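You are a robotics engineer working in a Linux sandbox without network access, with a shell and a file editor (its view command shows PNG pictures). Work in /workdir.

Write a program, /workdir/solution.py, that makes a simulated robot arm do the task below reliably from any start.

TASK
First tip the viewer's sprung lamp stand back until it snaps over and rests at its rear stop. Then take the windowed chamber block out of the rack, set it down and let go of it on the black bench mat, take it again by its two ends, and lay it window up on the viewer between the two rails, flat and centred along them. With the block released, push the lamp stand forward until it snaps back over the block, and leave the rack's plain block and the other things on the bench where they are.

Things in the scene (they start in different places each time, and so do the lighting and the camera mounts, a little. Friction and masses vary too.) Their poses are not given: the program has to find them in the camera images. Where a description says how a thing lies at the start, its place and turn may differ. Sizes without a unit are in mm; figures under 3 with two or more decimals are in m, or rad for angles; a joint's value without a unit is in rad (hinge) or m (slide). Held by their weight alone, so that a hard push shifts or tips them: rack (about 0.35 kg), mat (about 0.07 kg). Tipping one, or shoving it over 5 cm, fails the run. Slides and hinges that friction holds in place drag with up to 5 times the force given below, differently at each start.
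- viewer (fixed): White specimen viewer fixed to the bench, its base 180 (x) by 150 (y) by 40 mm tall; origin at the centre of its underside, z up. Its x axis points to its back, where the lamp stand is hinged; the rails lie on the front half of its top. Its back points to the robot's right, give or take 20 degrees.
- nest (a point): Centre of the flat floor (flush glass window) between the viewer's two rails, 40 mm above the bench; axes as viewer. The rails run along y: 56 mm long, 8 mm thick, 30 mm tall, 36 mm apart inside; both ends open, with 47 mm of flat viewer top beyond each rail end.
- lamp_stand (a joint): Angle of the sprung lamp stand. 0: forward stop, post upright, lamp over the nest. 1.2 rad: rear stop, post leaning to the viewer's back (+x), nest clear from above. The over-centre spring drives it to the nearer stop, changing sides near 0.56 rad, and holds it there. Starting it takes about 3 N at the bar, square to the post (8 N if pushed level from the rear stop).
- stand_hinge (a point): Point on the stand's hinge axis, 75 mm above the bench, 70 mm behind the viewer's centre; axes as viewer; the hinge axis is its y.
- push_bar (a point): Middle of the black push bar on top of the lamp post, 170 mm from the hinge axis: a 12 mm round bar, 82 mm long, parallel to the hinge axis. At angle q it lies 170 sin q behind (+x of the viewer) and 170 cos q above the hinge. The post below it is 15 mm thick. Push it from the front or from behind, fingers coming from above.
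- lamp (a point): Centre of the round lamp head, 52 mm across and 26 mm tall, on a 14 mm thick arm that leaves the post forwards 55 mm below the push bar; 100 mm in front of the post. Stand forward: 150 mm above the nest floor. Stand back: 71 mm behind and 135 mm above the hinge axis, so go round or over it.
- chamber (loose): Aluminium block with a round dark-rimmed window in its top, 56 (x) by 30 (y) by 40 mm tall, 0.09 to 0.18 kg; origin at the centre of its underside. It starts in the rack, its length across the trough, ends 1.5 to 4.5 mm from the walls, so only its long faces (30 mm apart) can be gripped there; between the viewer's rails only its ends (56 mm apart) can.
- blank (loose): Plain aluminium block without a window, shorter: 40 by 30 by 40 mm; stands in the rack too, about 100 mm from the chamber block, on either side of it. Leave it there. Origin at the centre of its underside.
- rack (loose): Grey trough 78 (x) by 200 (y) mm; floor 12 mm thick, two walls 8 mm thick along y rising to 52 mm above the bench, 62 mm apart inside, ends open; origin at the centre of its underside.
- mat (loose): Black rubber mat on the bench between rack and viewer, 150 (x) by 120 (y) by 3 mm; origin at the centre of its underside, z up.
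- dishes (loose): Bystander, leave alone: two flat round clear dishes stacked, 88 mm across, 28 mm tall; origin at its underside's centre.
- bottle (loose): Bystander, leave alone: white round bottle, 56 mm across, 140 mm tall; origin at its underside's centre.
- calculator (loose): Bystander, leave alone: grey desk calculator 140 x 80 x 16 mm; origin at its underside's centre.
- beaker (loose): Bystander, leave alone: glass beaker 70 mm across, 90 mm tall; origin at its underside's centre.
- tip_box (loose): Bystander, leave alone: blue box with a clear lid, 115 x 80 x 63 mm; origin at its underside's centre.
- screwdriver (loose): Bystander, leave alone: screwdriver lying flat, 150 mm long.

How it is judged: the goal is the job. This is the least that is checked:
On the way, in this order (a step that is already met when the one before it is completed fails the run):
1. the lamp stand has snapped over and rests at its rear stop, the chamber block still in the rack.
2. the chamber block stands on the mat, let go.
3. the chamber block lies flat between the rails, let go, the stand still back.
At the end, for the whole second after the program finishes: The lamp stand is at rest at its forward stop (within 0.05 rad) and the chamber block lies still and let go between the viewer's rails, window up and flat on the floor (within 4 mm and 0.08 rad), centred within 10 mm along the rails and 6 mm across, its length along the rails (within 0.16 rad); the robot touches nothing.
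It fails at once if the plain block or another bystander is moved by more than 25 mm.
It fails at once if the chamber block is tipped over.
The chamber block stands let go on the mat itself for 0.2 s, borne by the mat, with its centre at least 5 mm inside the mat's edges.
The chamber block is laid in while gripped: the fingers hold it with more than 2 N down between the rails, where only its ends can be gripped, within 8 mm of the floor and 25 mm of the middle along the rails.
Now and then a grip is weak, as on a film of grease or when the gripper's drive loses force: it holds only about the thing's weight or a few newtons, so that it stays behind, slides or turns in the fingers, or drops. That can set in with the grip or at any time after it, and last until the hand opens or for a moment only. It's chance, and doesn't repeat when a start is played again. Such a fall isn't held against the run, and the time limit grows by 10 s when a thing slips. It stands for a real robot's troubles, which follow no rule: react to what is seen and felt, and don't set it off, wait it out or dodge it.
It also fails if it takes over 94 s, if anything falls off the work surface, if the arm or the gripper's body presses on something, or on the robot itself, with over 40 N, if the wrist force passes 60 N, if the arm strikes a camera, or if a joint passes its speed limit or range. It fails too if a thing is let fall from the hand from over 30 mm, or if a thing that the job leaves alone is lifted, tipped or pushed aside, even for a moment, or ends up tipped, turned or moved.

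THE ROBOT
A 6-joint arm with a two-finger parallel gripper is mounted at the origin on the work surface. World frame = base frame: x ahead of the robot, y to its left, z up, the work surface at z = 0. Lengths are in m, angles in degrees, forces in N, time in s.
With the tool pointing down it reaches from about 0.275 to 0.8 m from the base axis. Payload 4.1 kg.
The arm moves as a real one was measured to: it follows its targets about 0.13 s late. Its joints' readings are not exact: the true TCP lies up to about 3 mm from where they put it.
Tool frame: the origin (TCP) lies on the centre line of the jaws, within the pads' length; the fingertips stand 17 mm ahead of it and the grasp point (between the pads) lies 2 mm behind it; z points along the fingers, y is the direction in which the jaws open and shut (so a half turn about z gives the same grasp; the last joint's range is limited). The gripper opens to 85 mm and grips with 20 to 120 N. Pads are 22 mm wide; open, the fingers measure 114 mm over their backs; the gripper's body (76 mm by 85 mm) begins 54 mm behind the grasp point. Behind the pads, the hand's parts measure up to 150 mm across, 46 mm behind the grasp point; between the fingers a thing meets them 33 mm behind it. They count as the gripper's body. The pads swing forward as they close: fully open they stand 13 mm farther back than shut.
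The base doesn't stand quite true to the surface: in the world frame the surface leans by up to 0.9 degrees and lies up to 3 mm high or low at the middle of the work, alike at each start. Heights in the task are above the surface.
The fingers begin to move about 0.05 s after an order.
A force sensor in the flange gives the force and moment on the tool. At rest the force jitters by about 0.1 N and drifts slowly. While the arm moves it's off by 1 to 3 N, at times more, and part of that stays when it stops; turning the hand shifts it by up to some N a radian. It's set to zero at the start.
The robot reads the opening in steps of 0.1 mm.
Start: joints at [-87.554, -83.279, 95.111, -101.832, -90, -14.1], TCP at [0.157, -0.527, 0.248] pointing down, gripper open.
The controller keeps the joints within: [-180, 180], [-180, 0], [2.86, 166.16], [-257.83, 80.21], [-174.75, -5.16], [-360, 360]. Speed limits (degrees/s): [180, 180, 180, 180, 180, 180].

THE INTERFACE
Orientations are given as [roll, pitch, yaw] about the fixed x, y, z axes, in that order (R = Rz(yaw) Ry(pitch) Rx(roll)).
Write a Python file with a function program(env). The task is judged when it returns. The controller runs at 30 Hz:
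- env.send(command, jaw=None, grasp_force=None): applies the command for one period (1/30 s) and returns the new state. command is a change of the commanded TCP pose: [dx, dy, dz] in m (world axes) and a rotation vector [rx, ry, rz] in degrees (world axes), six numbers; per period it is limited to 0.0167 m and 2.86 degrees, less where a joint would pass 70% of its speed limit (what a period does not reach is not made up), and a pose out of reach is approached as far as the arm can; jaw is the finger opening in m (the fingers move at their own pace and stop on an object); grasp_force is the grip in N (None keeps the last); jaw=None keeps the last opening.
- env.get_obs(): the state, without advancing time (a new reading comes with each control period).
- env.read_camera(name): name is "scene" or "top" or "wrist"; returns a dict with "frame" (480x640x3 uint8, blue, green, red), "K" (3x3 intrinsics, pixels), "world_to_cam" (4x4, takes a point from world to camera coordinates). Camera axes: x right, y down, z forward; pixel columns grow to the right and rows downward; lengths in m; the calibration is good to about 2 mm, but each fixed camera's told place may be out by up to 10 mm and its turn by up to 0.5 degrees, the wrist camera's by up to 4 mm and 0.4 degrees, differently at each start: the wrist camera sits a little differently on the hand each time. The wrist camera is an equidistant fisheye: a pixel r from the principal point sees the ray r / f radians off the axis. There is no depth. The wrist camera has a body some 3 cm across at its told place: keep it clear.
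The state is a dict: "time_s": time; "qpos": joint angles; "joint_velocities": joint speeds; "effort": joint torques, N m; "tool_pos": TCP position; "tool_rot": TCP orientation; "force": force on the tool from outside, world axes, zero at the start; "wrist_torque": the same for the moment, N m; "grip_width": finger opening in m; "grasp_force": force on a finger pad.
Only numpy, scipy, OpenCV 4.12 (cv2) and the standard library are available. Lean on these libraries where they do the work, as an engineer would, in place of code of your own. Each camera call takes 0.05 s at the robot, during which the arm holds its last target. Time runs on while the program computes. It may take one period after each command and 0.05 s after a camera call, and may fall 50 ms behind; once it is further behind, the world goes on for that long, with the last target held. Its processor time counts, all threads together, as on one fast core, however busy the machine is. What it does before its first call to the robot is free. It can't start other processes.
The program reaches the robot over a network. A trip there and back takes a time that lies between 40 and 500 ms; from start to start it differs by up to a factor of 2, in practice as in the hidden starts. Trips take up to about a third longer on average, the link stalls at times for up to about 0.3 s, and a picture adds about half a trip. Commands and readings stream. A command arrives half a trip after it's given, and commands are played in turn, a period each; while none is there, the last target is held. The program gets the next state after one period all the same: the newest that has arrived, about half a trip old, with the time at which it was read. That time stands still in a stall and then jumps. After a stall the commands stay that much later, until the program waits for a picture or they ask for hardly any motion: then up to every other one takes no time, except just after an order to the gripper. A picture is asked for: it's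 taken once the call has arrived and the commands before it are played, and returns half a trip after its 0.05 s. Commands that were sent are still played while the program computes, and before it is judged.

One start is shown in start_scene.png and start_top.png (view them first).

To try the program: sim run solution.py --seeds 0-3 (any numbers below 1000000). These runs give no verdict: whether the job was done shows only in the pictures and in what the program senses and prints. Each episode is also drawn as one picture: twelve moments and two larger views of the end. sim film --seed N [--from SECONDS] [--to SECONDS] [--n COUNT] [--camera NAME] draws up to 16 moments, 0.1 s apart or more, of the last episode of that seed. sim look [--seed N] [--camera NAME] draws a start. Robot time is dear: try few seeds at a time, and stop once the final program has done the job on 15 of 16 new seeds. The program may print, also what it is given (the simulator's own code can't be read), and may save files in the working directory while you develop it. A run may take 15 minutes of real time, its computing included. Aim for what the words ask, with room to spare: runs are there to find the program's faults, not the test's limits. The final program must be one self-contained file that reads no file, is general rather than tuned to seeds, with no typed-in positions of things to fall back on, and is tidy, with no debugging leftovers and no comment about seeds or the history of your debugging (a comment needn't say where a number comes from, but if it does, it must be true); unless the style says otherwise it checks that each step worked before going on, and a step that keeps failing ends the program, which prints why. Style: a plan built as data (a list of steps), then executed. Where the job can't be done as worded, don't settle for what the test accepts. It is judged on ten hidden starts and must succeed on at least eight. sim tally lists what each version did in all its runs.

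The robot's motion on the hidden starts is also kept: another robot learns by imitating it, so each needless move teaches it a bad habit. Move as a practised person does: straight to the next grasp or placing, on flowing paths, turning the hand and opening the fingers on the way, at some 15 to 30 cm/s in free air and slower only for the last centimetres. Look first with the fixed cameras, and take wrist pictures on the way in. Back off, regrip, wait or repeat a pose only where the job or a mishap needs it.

View /workdir/start_scene.png

View /workdir/start_top.png

```bash
cd /workdir; ls -la; sim --help; sim run --help; sim look --help; sim film --help; python3 -V; nproc
```

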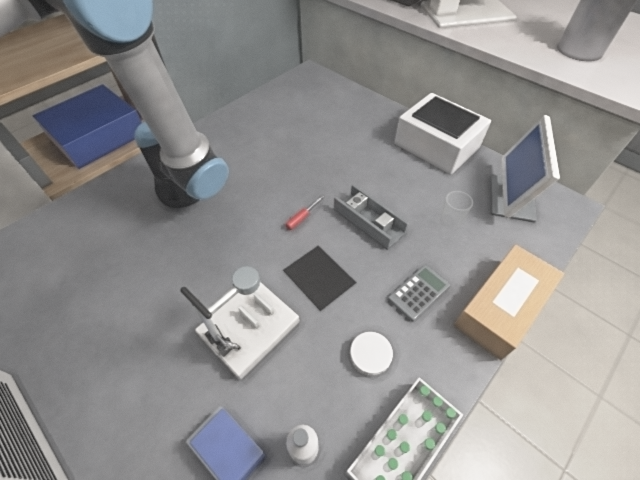

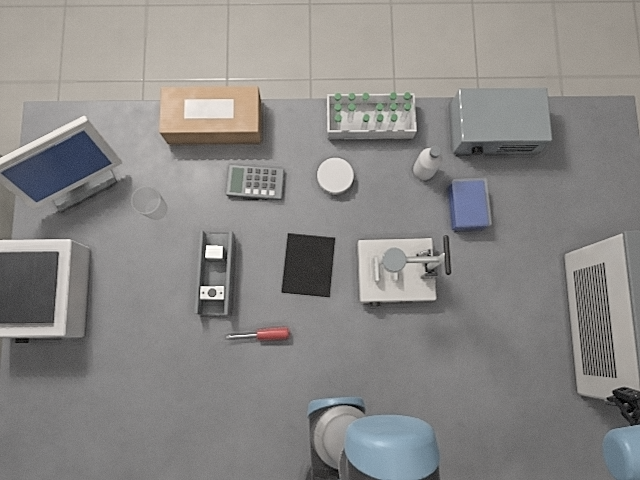

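```text
total 808
drwxr-xr-x  3 agent agent   4096 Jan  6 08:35 .
drwxr-xr-x 23 root  root    4096 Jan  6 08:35 ..
drwxr-xr-x  2 agent agent   4096 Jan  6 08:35 pics
-rw-r--r--  1 agent agent 391950 Jan  1  1970 start_scene.png
-rw-r--r--  1 agent agent 420222 Jan  1  1970 start_top.png
usage: sim [-h] {run,look,film,tally} ...

positional arguments:
  {run,look,film,tally}

options:
  -h, --help            show this help message and exit
usage: sim run [-h] [--seeds SEEDS] [--film] program

positional arguments:
  program

options:
  -h, --help     show this help message and exit
  --seeds SEEDS
  --film
usage: sim look [-h] [--seed SEED] [--camera CAMERA]

options:
  -h, --help       show this help message and exit
  --seed SEED
  --camera CAMERA
usage: sim film [-h] [--seed SEED] [--from START] [--to STOP] [--n N]
                [--camera CAMERA]

options:
  -h, --help       show this help message and exit
  --seed SEED
  --from START
  --to STOP
  --n N
  --camera CAMERA
Python 3.13.15
4
```

```bash
cd /workdir; sim look --seed 1; sim look --seed 1 --camera wrist; sim look --seed 2 --camera top; ls -la pics; sim tally; python3 -c "import scipy,cv2,numpy;print(scipy.__version__,cv2.__version__,numpy.__version__)"; pip list 2>/dev/null
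```

```text
picture: /workdir/pics/look_1.png
picture: /workdir/pics/look_2.png
picture: /workdir/pics/look_3.png
total 1200
drwxr-xr-x 2 agent agent   4096 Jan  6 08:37 .
drwxr-xr-x 3 agent agent   4096 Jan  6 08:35 ..
-rw-r--r-- 1 agent agent 397086 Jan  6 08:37 look_1.png
-rw-r--r-- 1 agent agent 391316 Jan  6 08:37 look_2.png
-rw-r--r-- 1 agent agent 428550 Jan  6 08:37 look_3.png
no runs yet
1.16.1 4.12.0 2.3.5
```

View /workdir/pics/look_1.png

View /workdir/pics/look_2.png

View /workdir/pics/look_3.png

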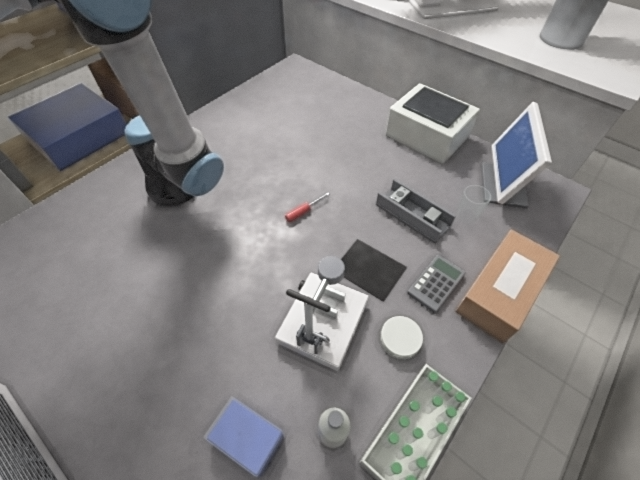

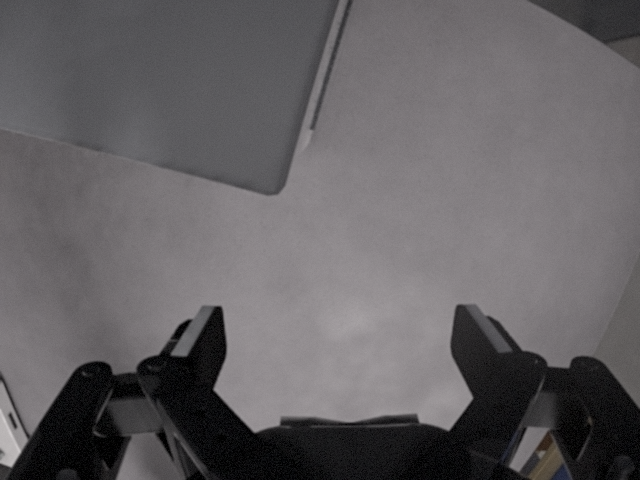

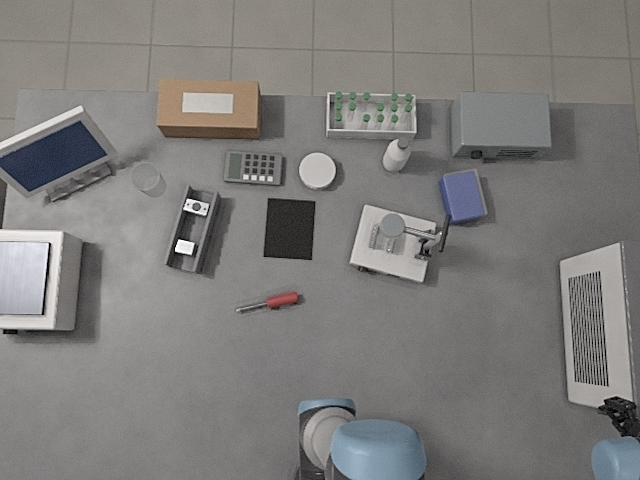

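```bash
cd /workdir; mkdir -p data; cat > cap.py <<'E'
import numpy as np, pickle, time, os
def program(env):
    o=env.get_obs(); d={'obs':o}
    for n in ('top','scene','wrist'):
        d[n]=env.read_camera(n); print(n, env.get_obs()['time_s'])
    k=len([f for f in os.listdir('/workdir/data') if f.startswith('cap')])
    pickle.dump(d,open('/workdir/data/cap_%d_%d.pkl'%(k,time.time_ns()%100000),'wb'))
    np.set_printoptions(precision=4,suppress=True)
    print(o)
    for n in ('top','scene','wrist'):
        print(n,d[n]['K'],np.linalg.inv(d[n]['world_to_cam']),d[n].keys())
E
sim run cap.py --seeds 0-1; ls data
```

```text
seed 0: ran (1.79 s)
  peaks (forces smoothed over 0.04 s; joint_speed as a share of its limit): {'wrist_N': 0.02, 'joint_speed': 0.0}
  printed:
    top 0.125
    scene 0.2667
    wrist 0.4583
    {'time_s': 0.0, 'qpos': array([ -87.5539,  -83.2794,   95.1115, -101.8316,  -90.0002,  -14.1009]), 'joint_velocities': array([ 0.088 , -0.0344, -0.1278, -0.1247, -0.0574, -0.0338]), 'effort': array([ -0.4828, -27.6106, -22.7398,  -2.5347,  -0.018 ,   0.0015]), 'tool_pos': array([ 0.1566, -0.5272,  0.2483]), 'tool_rot': array([179.9999,   0.0005, -73.453 ]), 'force': array([0., 0., 0.]), 'wrist_torque': array([-0.    , -0.0006,  0.0004]), 'grasp_force': 0.0, 'grip_width': 0.085396}
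    top [[538.7502   0.     316.9541]
     [  0.     538.7502 247.7595]
     [  0.       0.       1.    ]] [[-0.0101 -0.9837  0.1794  0.3208]
     [-0.9999  0.0116  0.0072  0.0217]
     [-0.0092 -0.1793 -0.9838  1.2851]
     [ 0.      0.      0.      1.    ]] dict_keys(['frame', 'K', 'world_to_cam'])
    scene [[370.0225   0.     318.2236]
     [  0.     370.0225 236.6778]
     [  0.       0.       1.    ]] [[ 0.7424  0.5668 -0.3571  0.8033]
     [ 0.6697 -0.6147  0.4168 -0.2986]
     [ 0.0168 -0.5486 -0.8359  0.8442]
     [ 0.      0.      0.      1.    ]] dict_keys(['frame', 'K', 'world_to_cam'])
    wrist [[399.5178   0.     324.8493]
     [  0.     399.5178 237.9157]
     [  0.       0.       1.    ]] [[-0.9587 -0.2732 -0.0786  0.1843]
     [-0.2843  0.9217  0.2641 -0.5914]
     [ 0.0003  0.2755 -0.9613  0.3747]
     [ 0.      0.      0.      1.    ]] dict_keys(['frame', 'K', 'world_to_cam'])
seed 1: ran (1.77 s)
  peaks (forces smoothed over 0.04 s; joint_speed as a share of its limit): {'wrist_N': 0.02, 'joint_speed': 0.0}
  printed:
    top 0.1167
    scene 0.2833
    wrist 0.4417
    {'time_s': 0.0, 'qpos': array([ -87.5539,  -83.2794,   95.1108, -101.8322,  -90.0002,  -14.1003]), 'joint_velocities': array([-0.0281,  0.0474, -0.103 , -0.0618,  0.2656,  0.1127]), 'effort': array([ -0.4821, -27.6153, -22.738 ,  -2.5342,  -0.014 ,   0.0034]), 'tool_pos': array([ 0.1566, -0.5272,  0.2483]), 'tool_rot': array([179.9996,  -0.0008, -73.4536]), 'force': array([0., 0., 0.]), 'wrist_torque': array([0.0074, 0.0049, 0.0028]), 'grasp_force': 0.0, 'grip_width': 0.085396}
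    top [[538.7502   0.     316.9541]
     [  0.     538.7502 247.7595]
     [  0.       0.       1.    ]] [[-0.0196 -0.9819  0.1881  0.2982]
     [-0.9997  0.0226  0.0137  0.0336]
     [-0.0177 -0.1878 -0.982   1.3029]
     [ 0.      0.      0.      1.    ]] dict_keys(['frame', 'K', 'world_to_cam'])
    scene [[370.0225   0.     318.2236]
     [  0.     370.0225 236.6778]
     [  0.       0.       1.    ]] [[ 0.763   0.5331 -0.3655  0.8083]
     [ 0.6459 -0.6085  0.4609 -0.3184]
     [ 0.0233 -0.5878 -0.8087  0.8019]
     [ 0.      0.      0.      1.    ]] dict_keys(['frame', 'K', 'world_to_cam'])
    wrist [[399.5178   0.     324.8493]
     [  0.     399.5178 237.9157]
     [  0.       0.       1.    ]] [[-0.9587 -0.2732 -0.0786  0.1843]
     [-0.2843  0.9217  0.2641 -0.5914]
     [ 0.0003  0.2755 -0.9613  0.3747]
     [ 0.      0.      0.      1.    ]] dict_keys(['frame', 'K', 'world_to_cam'])
2 run
cap_0_20433.pkl
cap_1_36885.pkl
```

```bash
cd /workdir; for s in 3 4 5 6 7 8 9 10 11 12 13 14; do sim look --seed $s --camera top >/dev/null; done; ls pics; python3 - <<'E'
import cv2,numpy as np,glob,pickle
fs=[f'pics/look_{i}.png' for i in range(4,16)]
ims=[cv2.imread(f)[110:370,110:540] for f in fs]
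cv2.imwrite('m.png',np.vstack([np.hstack(ims[i:i+3]) for i in range(0,12,3)]))
d=pickle.load(open(glob.glob('data/cap_0*')[0],'rb'))
cv2.imwrite('z.png',np.vstack([cv2.resize(d['top']['frame'][200:340,170:490],None,fx=4,fy=4,interpolation=cv2.INTER_CUBIC),cv2.resize(d['scene']['frame'][170:390,140:460],None,fx=4,fy=4,interpolation=cv2.INTER_CUBIC)]))
from scipy.spatial.transform import Rotation as R
o=d['obs'];T=np.eye(4);T[:3,:3]=R.from_euler('xyz',o['tool_rot'],degrees=True).as_matrix();T[:3,3]=o['tool_pos']
print(np.round(np.linalg.inv(T)@np.linalg.inv(d['wrist']['world_to_cam']),4))
E
```

View /workdir/m.png

View /workdir/z.png

```text
look_1.png
look_10.png
look_11.png
look_12.png
look_13.png
look_14.png
look_15.png
look_2.png
look_3.png
look_4.png
look_5.png
look_6.png
look_7.png
look_8.png
look_9.png
[[-5.000e-04 -9.613e-01 -2.755e-01  6.940e-02]
 [ 1.000e+00 -6.000e-04  1.000e-04 -8.200e-03]
 [-3.000e-04 -2.755e-01  9.613e-01 -1.264e-01]
 [ 0.000e+00  0.000e+00  0.000e+00  1.000e+00]]
```

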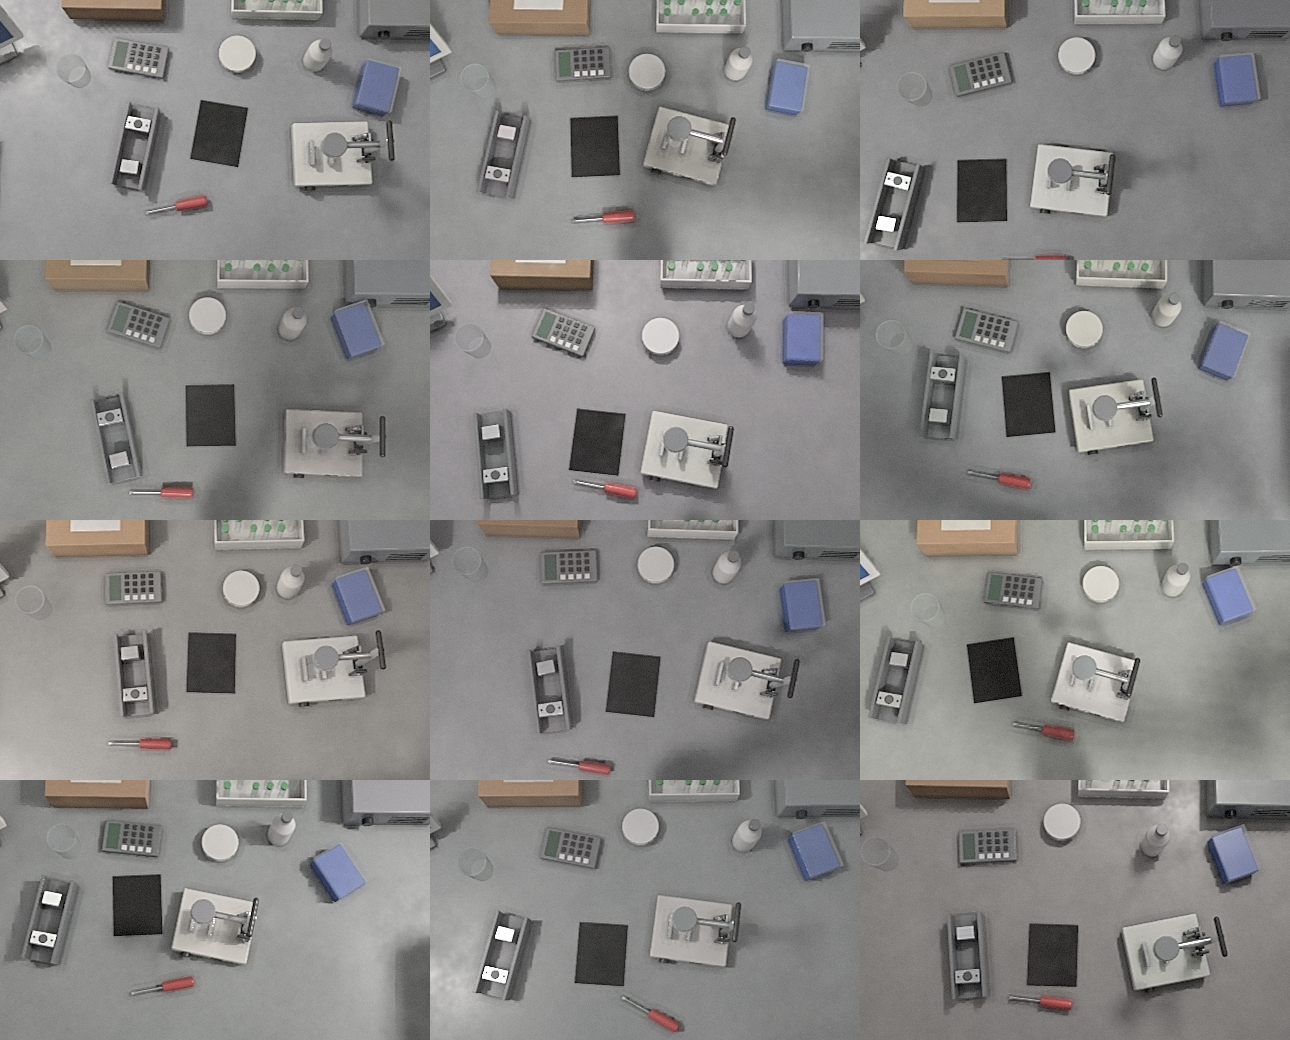

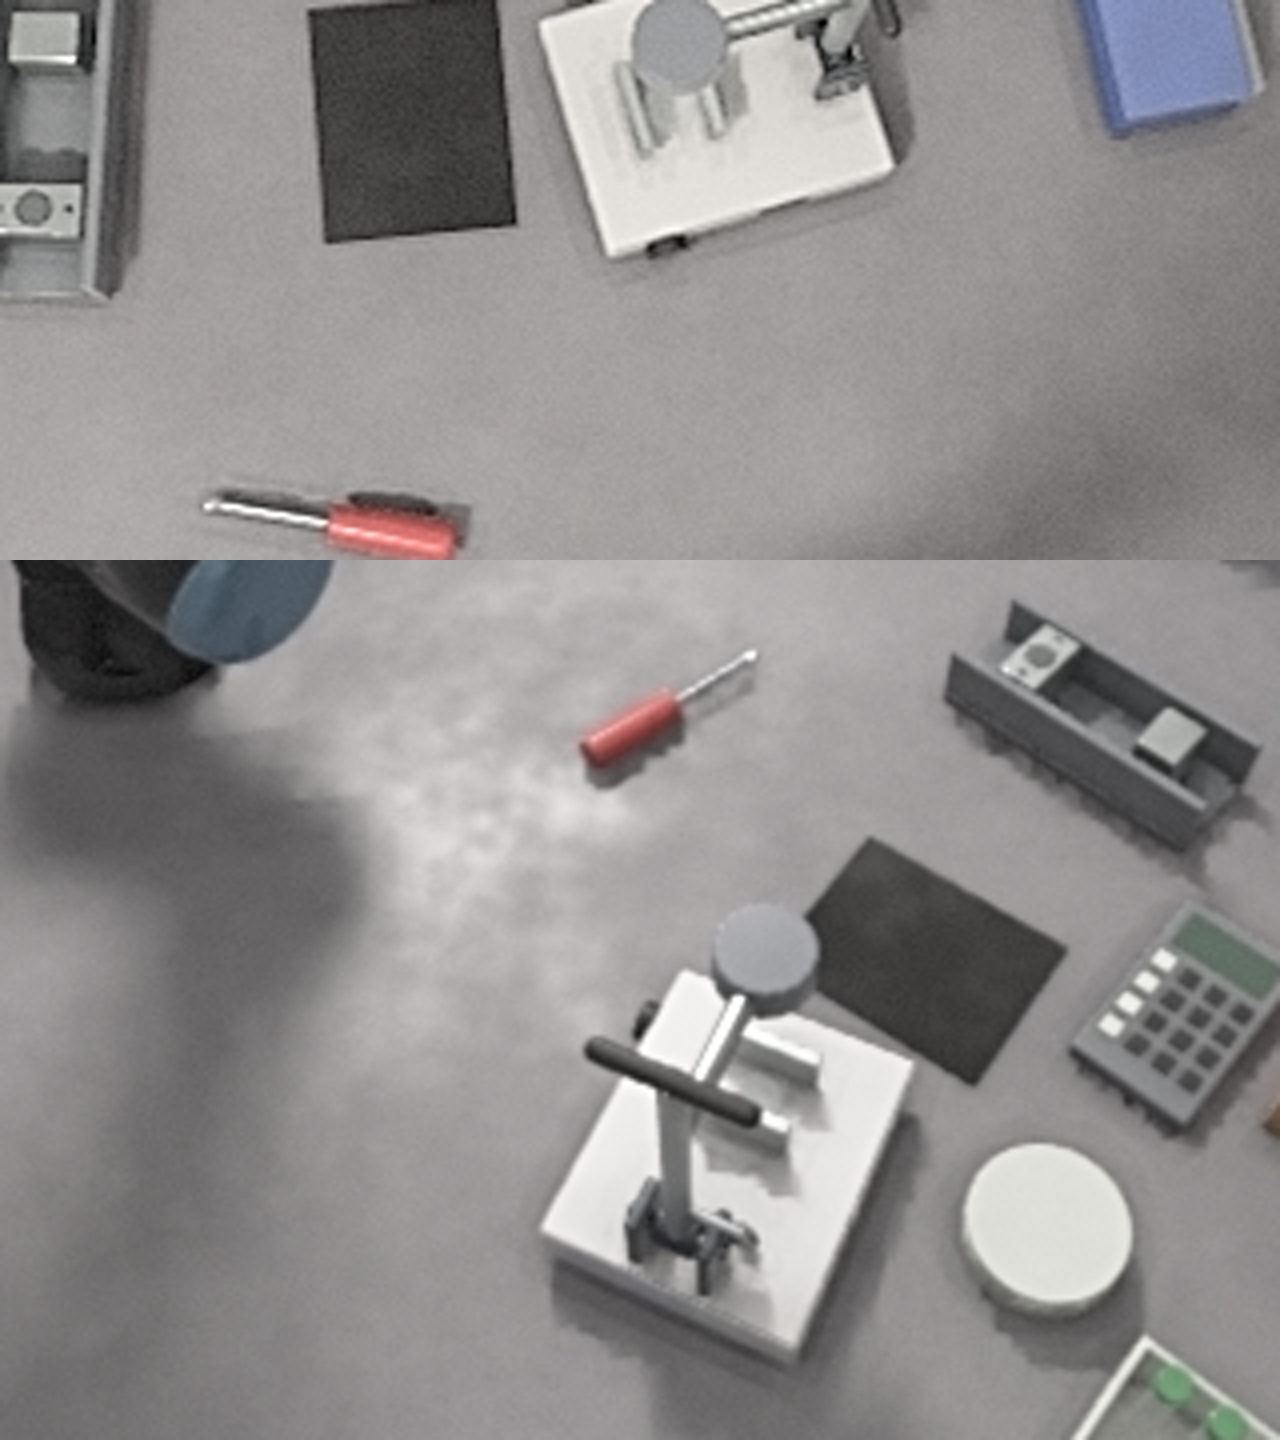

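```bash
cd /workdir; for s in $(seq 15 38); do sim look --seed $s --camera top >/dev/null; done
cat > proto.py <<'E'
import numpy as np, cv2, pickle, glob, time
cv2.setNumThreads(1)
class View:
    def __init__(s,d,fish=False):
        s.K=d['K'];s.T=d['world_to_cam'];s.fish=fish
        s.g=np.log(cv2.cvtColor(d['frame'],cv2.COLOR_BGR2GRAY).astype(np.float32)+20)
    def project(s,P):
        c=P@s.T[:3,:3].T+s.T[:3,3]
        if s.fish:
            r=np.hypot(c[...,0],c[...,1])+1e-9; k=np.arctan2(r,c[...,2])/r
        else: k=1/c[...,2]
        return c[...,:2]*k[...,None]*s.K[0,0]+s.K[:2,2]
def rect(x,y,a,b): return (abs(x)<a/2)&(abs(y)<b/2)
def viewer(x,y): return 1.*rect(x,y,.18,.15), rect(x,y,.21,.18)
def mat(x,y): return -1.*rect(x,y,.15,.12), rect(x,y,.18,.15)
def chamber(x,y): return 1.*rect(x,y,.056,.03)-1.*(np.hypot(x,y)<.012), rect(x,y,.062,.048)
def find(v,pat,size,z,c,half,yaws,res):
    xs=np.arange(-half[0]-size,half[0]+size,res)+c[0]; ys=np.arange(-half[1]-size,half[1]+size,res)+c[1]
    X,Y=np.meshgrid(xs,ys); uv=v.project(np.dstack([X,Y,np.full_like(X,z)])).astype(np.float32)
    im=cv2.remap(v.g,uv,None,cv2.INTER_LINEAR,borderMode=cv2.BORDER_REPLICATE); im-=im.mean()
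    n=int(size/res); tx,ty=np.meshgrid(*[np.arange(-n,n+1)*res]*2)
    best=None;S=[]
    for a in yaws:
        t,m=pat(tx*np.cos(a)+ty*np.sin(a),ty*np.cos(a)-tx*np.sin(a)); m=m.astype(np.float32)
        t=cv2.GaussianBlur(t.astype(np.float32),(0,0),.8)
        t=(t-t[m>0].mean())*m; t/=np.linalg.norm(t)
        cor=lambda i,k:cv2.matchTemplate(i,k,cv2.TM_CCORR)
        var=cor(im*im,m)-cor(im,m)**2/m.sum()
        S.append(cor(im,t)/np.sqrt(np.maximum(var,0)+m.sum()*.03**2))
    S=np.array(S); k,i,j=np.unravel_index(S.argmax(),S.shape)
    M=S.max(0); s=M[i,j]; r=int(.05/res); M[max(0,i-r):i+r,max(0,j-r):j+r]=0
    i2,j2=np.unravel_index(M.argmax(),M.shape)
    return np.round([xs[j+n],ys[i+n],np.degrees(yaws[k]),s,M.max(),xs[j2+n],ys[i2+n]],2)
if __name__=='__main__':
  np.set_printoptions(suppress=True,linewidth=200)
  d=pickle.load(open(glob.glob('data/cap_0*')[0],'rb'))['top']
  for i in range(3,40):
    d['frame']=cv2.imread(f'pics/look_{i}.png'); v=View(d); t=time.time()
    print(i,find(v,viewer,.14,.04,(.54,0),(.26,.45),np.radians(np.arange(-115,-64,5)),.005),
     find(v,mat,.12,.003,(.54,0),(.26,.45),np.radians(np.arange(-90,90,6)),.005),
     find(v,chamber,.04,.052,(.54,0),(.26,.5),np.radians(np.arange(0,180,10)),.0025),round(time.time()-t,2))
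E
python3 proto.py
python3 - <<'E'
import cv2,numpy as np,glob,pickle
ims=[pickle.load(open(f,'rb'))['wrist']['frame'] for f in sorted(glob.glob('/workdir/data/cap_*'))]
g=lambda a:(255*(a/255.)**.6).astype(np.uint8)
cv2.imwrite('/workdir/z.png',np.vstack([cv2.resize(g(i[280:440,130:550]),None,fx=3,fy=3,interpolation=cv2.INTER_CUBIC) for i in ims]))
E
```

View /workdir/z.png

```text
3 [   0.55   -0.13 -105.      0.54    0.5     0.67   -0.45] [ 0.6   0.12 -6.    0.92  0.42  0.43 -0.09] [ 0.65  0.34 70.    0.78  0.58  0.55  0.39] 0.21
4 [  0.5   -0.23 -90.     0.51   0.49   0.33  -0.25] [  0.56   0.02 -12.     0.93   0.49   0.5    0.22] [ 0.58  0.21 80.    0.76  0.6   0.48  0.26] 0.14
5 [   0.52   -0.06 -105.      0.54    0.5     0.67   -0.44] [0.53 0.16 0.   0.91 0.55 0.28 0.04] [ 0.46  0.38 80.    0.8   0.55  0.56 -0.  ] 0.13
6 [   0.44    0.05 -100.      0.52    0.46    0.75    0.41] [ 0.43  0.26  6.    0.89  0.49  0.45 -0.08] [ 0.45  0.45 70.    0.74  0.6   0.45  0.11] 0.19
7 [  0.43  -0.21 -95.     0.51   0.44   0.68  -0.45] [0.51 0.05 0.   0.91 0.61 0.28 0.  ] [  0.5    0.28 100.     0.8    0.58   0.43  -0.14] 0.11
8 [   0.42   -0.05 -105.      0.53    0.5     0.43   -0.  ] [ 0.44  0.15 -6.    0.93  0.46  0.65 -0.36] [  0.37   0.38 100.     0.77   0.56   0.35   0.13] 0.11
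9 [  0.5   -0.05 -85.     0.59   0.58   0.76   0.42] [ 0.54  0.15  6.    0.89  0.55  0.66 -0.32] [ 0.61  0.35 80.    0.77  0.58  0.5   0.33] 0.11
10 [  0.51  -0.22 -85.     0.55   0.46   0.43  -0.43] [ 0.54  0.04 -6.    0.93  0.46  0.55  0.22] [ 0.46  0.22 90.    0.71  0.56  0.51 -0.15] 0.11
11 [   0.49   -0.18 -105.      0.64    0.46    0.51   -0.09] [ 0.49  0.07 -6.    0.93  0.47  0.52  0.26] [  0.42   0.25 100.     0.78   0.58   0.5   -0.12] 0.11
12 [   0.49   -0.   -105.      0.55    0.5     0.7     0.42] [0.52 0.23 6.   0.92 0.57 0.72 0.19] [ 0.45  0.47 80.    0.75  0.56  0.78  0.22] 0.1
13 [  0.75   0.41 -95.     0.5    0.45   0.53   0.05] [ 0.59  0.23  6.    0.85  0.5   0.78 -0.09] [ 0.5   0.44 80.    0.82  0.57  0.59  0.39] 0.1
14 [   0.51   -0.07 -100.      0.53    0.49    0.75    0.37] [ 0.46  0.14 -6.    0.94  0.52  0.73  0.21] [ 0.41  0.38 80.    0.74  0.54  0.51  0.39] 0.11
15 [  0.75   0.41 -95.     0.53   0.5    0.46  -0.17] [ 0.46  0.09 -6.    0.91  0.48  0.74  0.26] [ 0.41  0.28 90.    0.7   0.57  0.52 -0.23] 0.12
16 [  0.67  -0.44 -95.     0.57   0.53   0.45  -0.21] [ 0.43 -0.   -6.    0.93  0.41  0.48 -0.01] [ 0.41  0.19 80.    0.8   0.57  0.47 -0.14] 0.12
17 [  0.34  -0.35 -85.     0.51   0.48   0.55   0.45] [ 0.55  0.11  6.    0.92  0.54  0.78 -0.1 ] [  0.53   0.28 100.     0.73   0.55   0.63   0.27] 0.12
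18 [  0.57  -0.11 -95.     0.58   0.46   0.58  -0.01] [ 0.57  0.14 -6.    0.91  0.52  0.65 -0.4 ] [ 0.49  0.37 90.    0.79  0.57  0.58 -0.04] 0.12
19 [   0.42   -0.19 -110.      0.53    0.44    0.63   -0.21] [  0.46   0.03 -12.     0.84   0.63   0.29   0.  ] [ 0.42  0.24 90.    0.63  0.58  0.53  0.26] 0.11
20 [  0.73   0.4  -85.     0.51   0.48   0.68  -0.34] [  0.56   0.24 -12.     0.93   0.48   0.8    0.25] [ 0.5   0.46 90.    0.81  0.57  0.56  0.15] 0.11
21 [  0.47  -0.2  -90.     0.66   0.5    0.7   -0.39] [ 0.47  0.03 -6.    0.9   0.53  0.28  0.13] [  0.54   0.23 100.     0.8    0.62   0.48  -0.13] 0.11
22 [   0.43   -0.16 -105.      0.52    0.5     0.65   -0.45] [ 0.41  0.1  -6.    0.92  0.58  0.64 -0.32] [ 0.36  0.35 80.    0.78  0.59  0.45 -0.1 ] 0.11
23 [  0.56  -0.11 -85.     0.61   0.5    0.69  -0.45] [ 0.55  0.16 -6.    0.89  0.44  0.78 -0.42] [  0.53   0.4  100.     0.79   0.55   0.55  -0.04] 0.1
24 [  0.75  -0.02 -90.     0.57   0.54   0.68  -0.37] [  0.56   0.09 -12.     0.91   0.46   0.43  -0.11] [ 0.51  0.33 80.    0.82  0.59  0.79  0.27] 0.1
25 [  0.46  -0.23 -95.     0.62   0.5    0.46  -0.14] [ 0.48  0.01  0.    0.88  0.43  0.45 -0.37] [ 0.54  0.21 80.    0.74  0.57  0.52 -0.24] 0.1
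26 [  0.73   0.36 -90.     0.51   0.51   0.7   -0.37] [ 0.55  0.08 -6.    0.89  0.47  0.8  -0.44] [  0.55   0.28 100.     0.77   0.57   0.49  -0.12] 0.1
27 [  0.41  -0.19 -85.     0.58   0.49   0.53  -0.41] [ 0.45  0.06 -6.    0.94  0.56  0.28  0.01] [ 0.4   0.29 80.    0.74  0.58  0.5   0.29] 0.11
28 [   0.48   -0.2  -100.      0.58    0.49    0.72    0.35] [ 0.46  0.04  0.    0.89  0.54  0.78 -0.44] [ 0.46  0.27 80.    0.75  0.61  0.67 -0.25] 0.1
29 [   0.6     0.05 -110.      0.58    0.52    0.64   -0.21] [ 0.57  0.22 -6.    0.92  0.52  0.8   0.24] [  0.5    0.41 100.     0.81   0.58   0.57   0.14] 0.11
30 [   0.42   -0.03 -100.      0.57    0.49    0.76    0.06] [ 0.46  0.19  6.    0.93  0.51  0.65 -0.4 ] [ 0.38  0.39 90.    0.79  0.6   0.49  0.4 ] 0.11
31 [  0.7   -0.43 -85.     0.56   0.51   0.72   0.42] [ 0.52  0.12 -6.    0.92  0.47  0.77 -0.09] [ 0.56  0.34 80.    0.81  0.55  0.48 -0.06] 0.11
32 [  0.5   -0.19 -95.     0.68   0.56   0.65  -0.42] [0.47 0.07 6.   0.9  0.5  0.73 0.23] [ 0.45  0.27 80.    0.81  0.59  0.51 -0.12] 0.1
33 [  0.77   0.35 -90.     0.49   0.48   0.5   -0.02] [0.51 0.19 6.   0.88 0.51 0.74 0.2 ] [  0.59   0.46 100.     0.74   0.56   0.48   0.48] 0.11
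34 [   0.6    -0.13 -100.      0.62    0.45    0.61   -0.05] [ 0.59  0.11 -6.    0.9   0.48  0.42 -0.39] [ 0.58  0.31 90.    0.76  0.57  0.61 -0.06] 0.1
35 [  0.73   0.37 -90.     0.6    0.54   0.73  -0.01] [  0.54   0.04 -12.     0.92   0.46   0.59   0.04] [  0.62   0.28 100.     0.83   0.61   0.5   -0.03] 0.11
36 [   0.49   -0.01 -100.      0.62    0.53    0.67   -0.39] [0.48 0.24 6.   0.92 0.55 0.28 0.03] [ 0.42  0.42 80.    0.83  0.58  0.55  0.05] 0.1
37 [  0.46  -0.12 -95.     0.56   0.51   0.72   0.38] [ 0.5   0.12  6.    0.91  0.57  0.76 -0.45] [  0.46   0.33 100.     0.82   0.59   0.52  -0.13] 0.1
38 [  0.48  -0.2  -85.     0.55   0.49   0.47  -0.15] [0.48 0.   0.   0.85 0.48 0.69 0.19] [ 0.5   0.22 80.    0.78  0.57  0.54 -0.25] 0.11
39 [  0.75  -0.08 -90.     0.53   0.5    0.46  -0.24] [ 0.47  0.   -6.    0.9   0.53  0.78 -0.45] [ 0.46  0.19 90.    0.8   0.62  0.45 -0.22] 0.1
```

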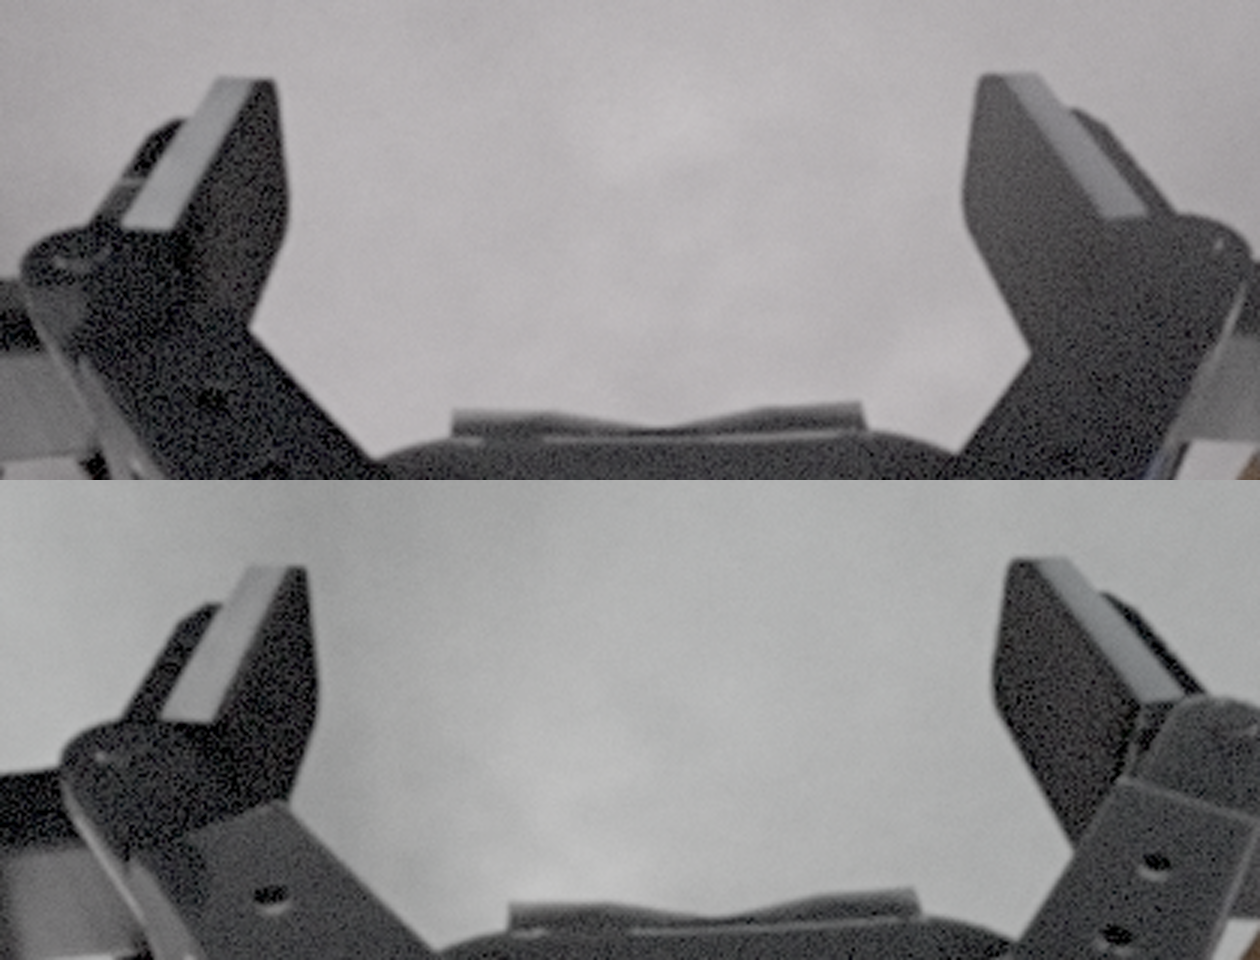

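```bash
cd /workdir; cat > proto2.py <<'E'
from proto import *
def base(x,y): return 1.*rect(x,y,.18,.15), rect(x,y,.205,.175)&~rect(x,y,.15,.12)
def bar(x,y): return -1.*rect(x-.07,y,.012,.082), rect(x-.07,y,.032,.1)
def lamp(x,y): return -1.*(np.hypot(x+.03,y)<.026), np.hypot(x+.03,y)<.036
def find(v,layers,size,c,half,yaws,res):
    xs=np.arange(-half[0]-size,half[0]+size,res)+c[0]; ys=np.arange(-half[1]-size,half[1]+size,res)+c[1]
    X,Y=np.meshgrid(xs,ys)
    n=int(size/res); tx,ty=np.meshgrid(*[np.arange(-n,n+1)*res]*2)
    SS=0
    for z,pat in layers:
      uv=v.project(np.dstack([X,Y,np.full_like(X,z)])).astype(np.float32)
      im=cv2.remap(v.g,uv,None,cv2.INTER_LINEAR,borderMode=cv2.BORDER_REPLICATE); im-=im.mean()
      S=[]
      for a in yaws:
        t,m=pat(tx*np.cos(a)+ty*np.sin(a),ty*np.cos(a)-tx*np.sin(a)); m=m.astype(np.float32)
        t=cv2.GaussianBlur(t.astype(np.float32),(0,0),.6)
        t=(t-t[m>0].mean())*m; t/=np.linalg.norm(t)
        cor=lambda i,k:cv2.matchTemplate(i,k,cv2.TM_CCORR)
        var=cor(im*im,m)-cor(im,m)**2/m.sum()
        S.append(cor(im,t)/np.sqrt(np.maximum(var,0)+m.sum()*.03**2))
      SS=SS+np.array(S)/len(layers)
    S=SS; k,i,j=np.unravel_index(S.argmax(),S.shape)
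    M=S.max(0); s=M[i,j]; r=int(.05/res); M[max(0,i-r):i+r,max(0,j-r):j+r]=0
    i2,j2=np.unravel_index(M.argmax(),M.shape)
    return np.round([xs[j+n],ys[i+n],np.degrees(yaws[k]),s,M.max(),xs[j2+n],ys[i2+n]],2)
np.set_printoptions(suppress=True,linewidth=200)
d=pickle.load(open(glob.glob('data/cap_0*')[0],'rb'))['top']
for i in range(3,40):
    d['frame']=cv2.imread(f'pics/look_{i}.png'); v=View(d); t=time.time()
    print(i,*[find(v,L,.14,(.54,0),(.26,.45),np.radians(np.arange(-114,-64,4)),.004) for L in ([(.04,base),(.245,bar)],[(.04,base),(.245,bar),(.2,lamp)])],round(time.time()-t,2))
E
python3 proto2.py
```

```text
3 [   0.55   -0.14 -106.      0.53    0.41    0.74   -0.16] [   0.54   -0.14 -106.      0.43    0.33    0.5     0.05] 0.29
4 [  0.5   -0.24 -90.     0.6    0.39   0.65   0.2 ] [  0.49  -0.24 -90.     0.56   0.32   0.65   0.2 ] 0.25
5 [   0.52   -0.07 -106.      0.62    0.47    0.66   -0.17] [   0.52   -0.07 -106.      0.6     0.39    0.72   -0.19] 0.16
6 [  0.61  -0.19 -86.     0.45   0.42   0.44   0.03] [  0.44   0.03 -98.     0.48   0.32   0.45   0.1 ] 0.21
7 [  0.43  -0.22 -94.     0.64   0.43   0.76  -0.17] [  0.42  -0.22 -94.     0.59   0.39   0.73  -0.17] 0.21
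8 [   0.42   -0.06 -102.      0.62    0.37    0.36   -0.39] [   0.42   -0.06 -102.      0.6     0.32    0.7    -0.35] 0.24
9 [  0.5   -0.06 -86.     0.67   0.45   0.44  -0.35] [  0.5   -0.06 -82.     0.65   0.46   0.73  -0.16] 0.26
10 [  0.51  -0.23 -90.     0.67   0.46   0.6   -0.15] [  0.51  -0.23 -90.     0.6    0.38   0.58  -0.16] 0.23
11 [   0.48   -0.19 -106.      0.66    0.44    0.78   -0.17] [   0.48   -0.19 -106.      0.57    0.33    0.48   -0.  ] 0.27
12 [   0.48   -0.01 -106.      0.56    0.53    0.76   -0.18] [   0.48   -0.01 -106.      0.59    0.38    0.73   -0.19] 0.26
13 [   0.55    0.39 -102.      0.49    0.47    0.52    0.03] [   0.52    0.03 -106.      0.44    0.38    0.55    0.39] 0.26
14 [  0.51  -0.08 -98.     0.57   0.44   0.61  -0.21] [  0.5   -0.08 -98.     0.46   0.34   0.74   0.42] 0.27
15 [  0.46  -0.18 -82.     0.62   0.47   0.42   0.01] [  0.45  -0.18 -82.     0.52   0.36   0.42   0.01] 0.26
16 [   0.45   -0.22 -110.      0.72    0.45    0.74   -0.19] [   0.45   -0.21 -106.      0.62    0.35    0.74   -0.19] 0.27
17 [  0.58  -0.13 -98.     0.49   0.47   0.42  -0.39] [  0.57  -0.13 -94.     0.44   0.32   0.56   0.05] 0.28
18 [  0.57  -0.12 -98.     0.63   0.42   0.73  -0.19] [  0.56  -0.12 -98.     0.57   0.38   0.74  -0.19] 0.25
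19 [   0.41   -0.19 -110.      0.66    0.39    0.28   -0.37] [   0.41   -0.19 -106.      0.7     0.31    0.79    0.21] 0.26
20 [   0.54    0.03 -110.      0.56    0.42    0.38   -0.35] [   0.54    0.03 -110.      0.52    0.36    0.45    0.42] 0.26
21 [  0.47  -0.21 -90.     0.64   0.48   0.78  -0.15] [  0.47  -0.21 -90.     0.54   0.4    0.74  -0.15] 0.25
22 [   0.42   -0.18 -110.      0.57    0.44    0.54   -0.16] [   0.42   -0.18 -106.      0.54    0.33    0.54   -0.16] 0.24
23 [  0.56  -0.11 -86.     0.69   0.4    0.47   0.37] [  0.56  -0.11 -86.     0.55   0.33   0.59  -0.22] 0.23
24 [   0.54   -0.15 -106.      0.55    0.48    0.78    0.09] [   0.54   -0.15 -106.      0.52    0.37    0.6    -0.15] 0.28
25 [  0.46  -0.24 -94.     0.53   0.49   0.55  -0.22] [  0.46  -0.24 -90.     0.53   0.4    0.54  -0.23] 0.24
26 [  0.5   -0.2  -98.     0.67   0.45   0.48  -0.01] [  0.5   -0.19 -90.     0.51   0.39   0.76  -0.16] 0.25
27 [  0.41  -0.2  -86.     0.68   0.45   0.77  -0.18] [  0.4   -0.2  -86.     0.6    0.45   0.73  -0.18] 0.29
28 [  0.48  -0.23 -98.     0.65   0.42   0.36  -0.37] [  0.47  -0.23 -98.     0.64   0.31   0.29  -0.18] 0.29
29 [   0.58    0.01 -110.      0.6     0.42    0.35   -0.38] [   0.58    0.01 -106.      0.56    0.33    0.48    0.38] 0.28
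30 [  0.42  -0.04 -98.     0.54   0.43   0.61  -0.21] [  0.42  -0.04 -98.     0.53   0.31   0.62   0.19] 0.31
31 [  0.48  -0.13 -86.     0.64   0.46   0.77  -0.16] [  0.48  -0.13 -86.     0.51   0.36   0.79   0.02] 0.3
32 [  0.5   -0.2  -94.     0.7    0.45   0.6   -0.14] [  0.5   -0.2  -94.     0.67   0.47   0.62  -0.13] 0.32
33 [  0.49  -0.03 -98.     0.53   0.39   0.66   0.18] [  0.49  -0.03 -94.     0.46   0.31   0.69  -0.01] 0.28
34 [   0.6    -0.14 -102.      0.61    0.46    0.76   -0.19] [  0.59  -0.14 -98.     0.48   0.4    0.76  -0.19] 0.28
35 [  0.51  -0.16 -90.     0.72   0.43   0.72  -0.17] [  0.51  -0.16 -90.     0.64   0.37   0.46  -0.01] 0.31
36 [   0.49   -0.02 -102.      0.59    0.45    0.55   -0.18] [  0.49  -0.02 -98.     0.63   0.38   0.74  -0.18] 0.24
37 [  0.46  -0.13 -98.     0.64   0.49   0.42  -0.35] [  0.45  -0.13 -94.     0.59   0.37   0.62  -0.16] 0.26
38 [  0.47  -0.22 -82.     0.52   0.45   0.4   -0.42] [  0.47  -0.22 -82.     0.52   0.34   0.43   0.12] 0.28
39 [  0.46  -0.25 -90.     0.73   0.45   0.28  -0.37] [  0.46  -0.25 -90.     0.54   0.45   0.4   -0.05] 0.28
```

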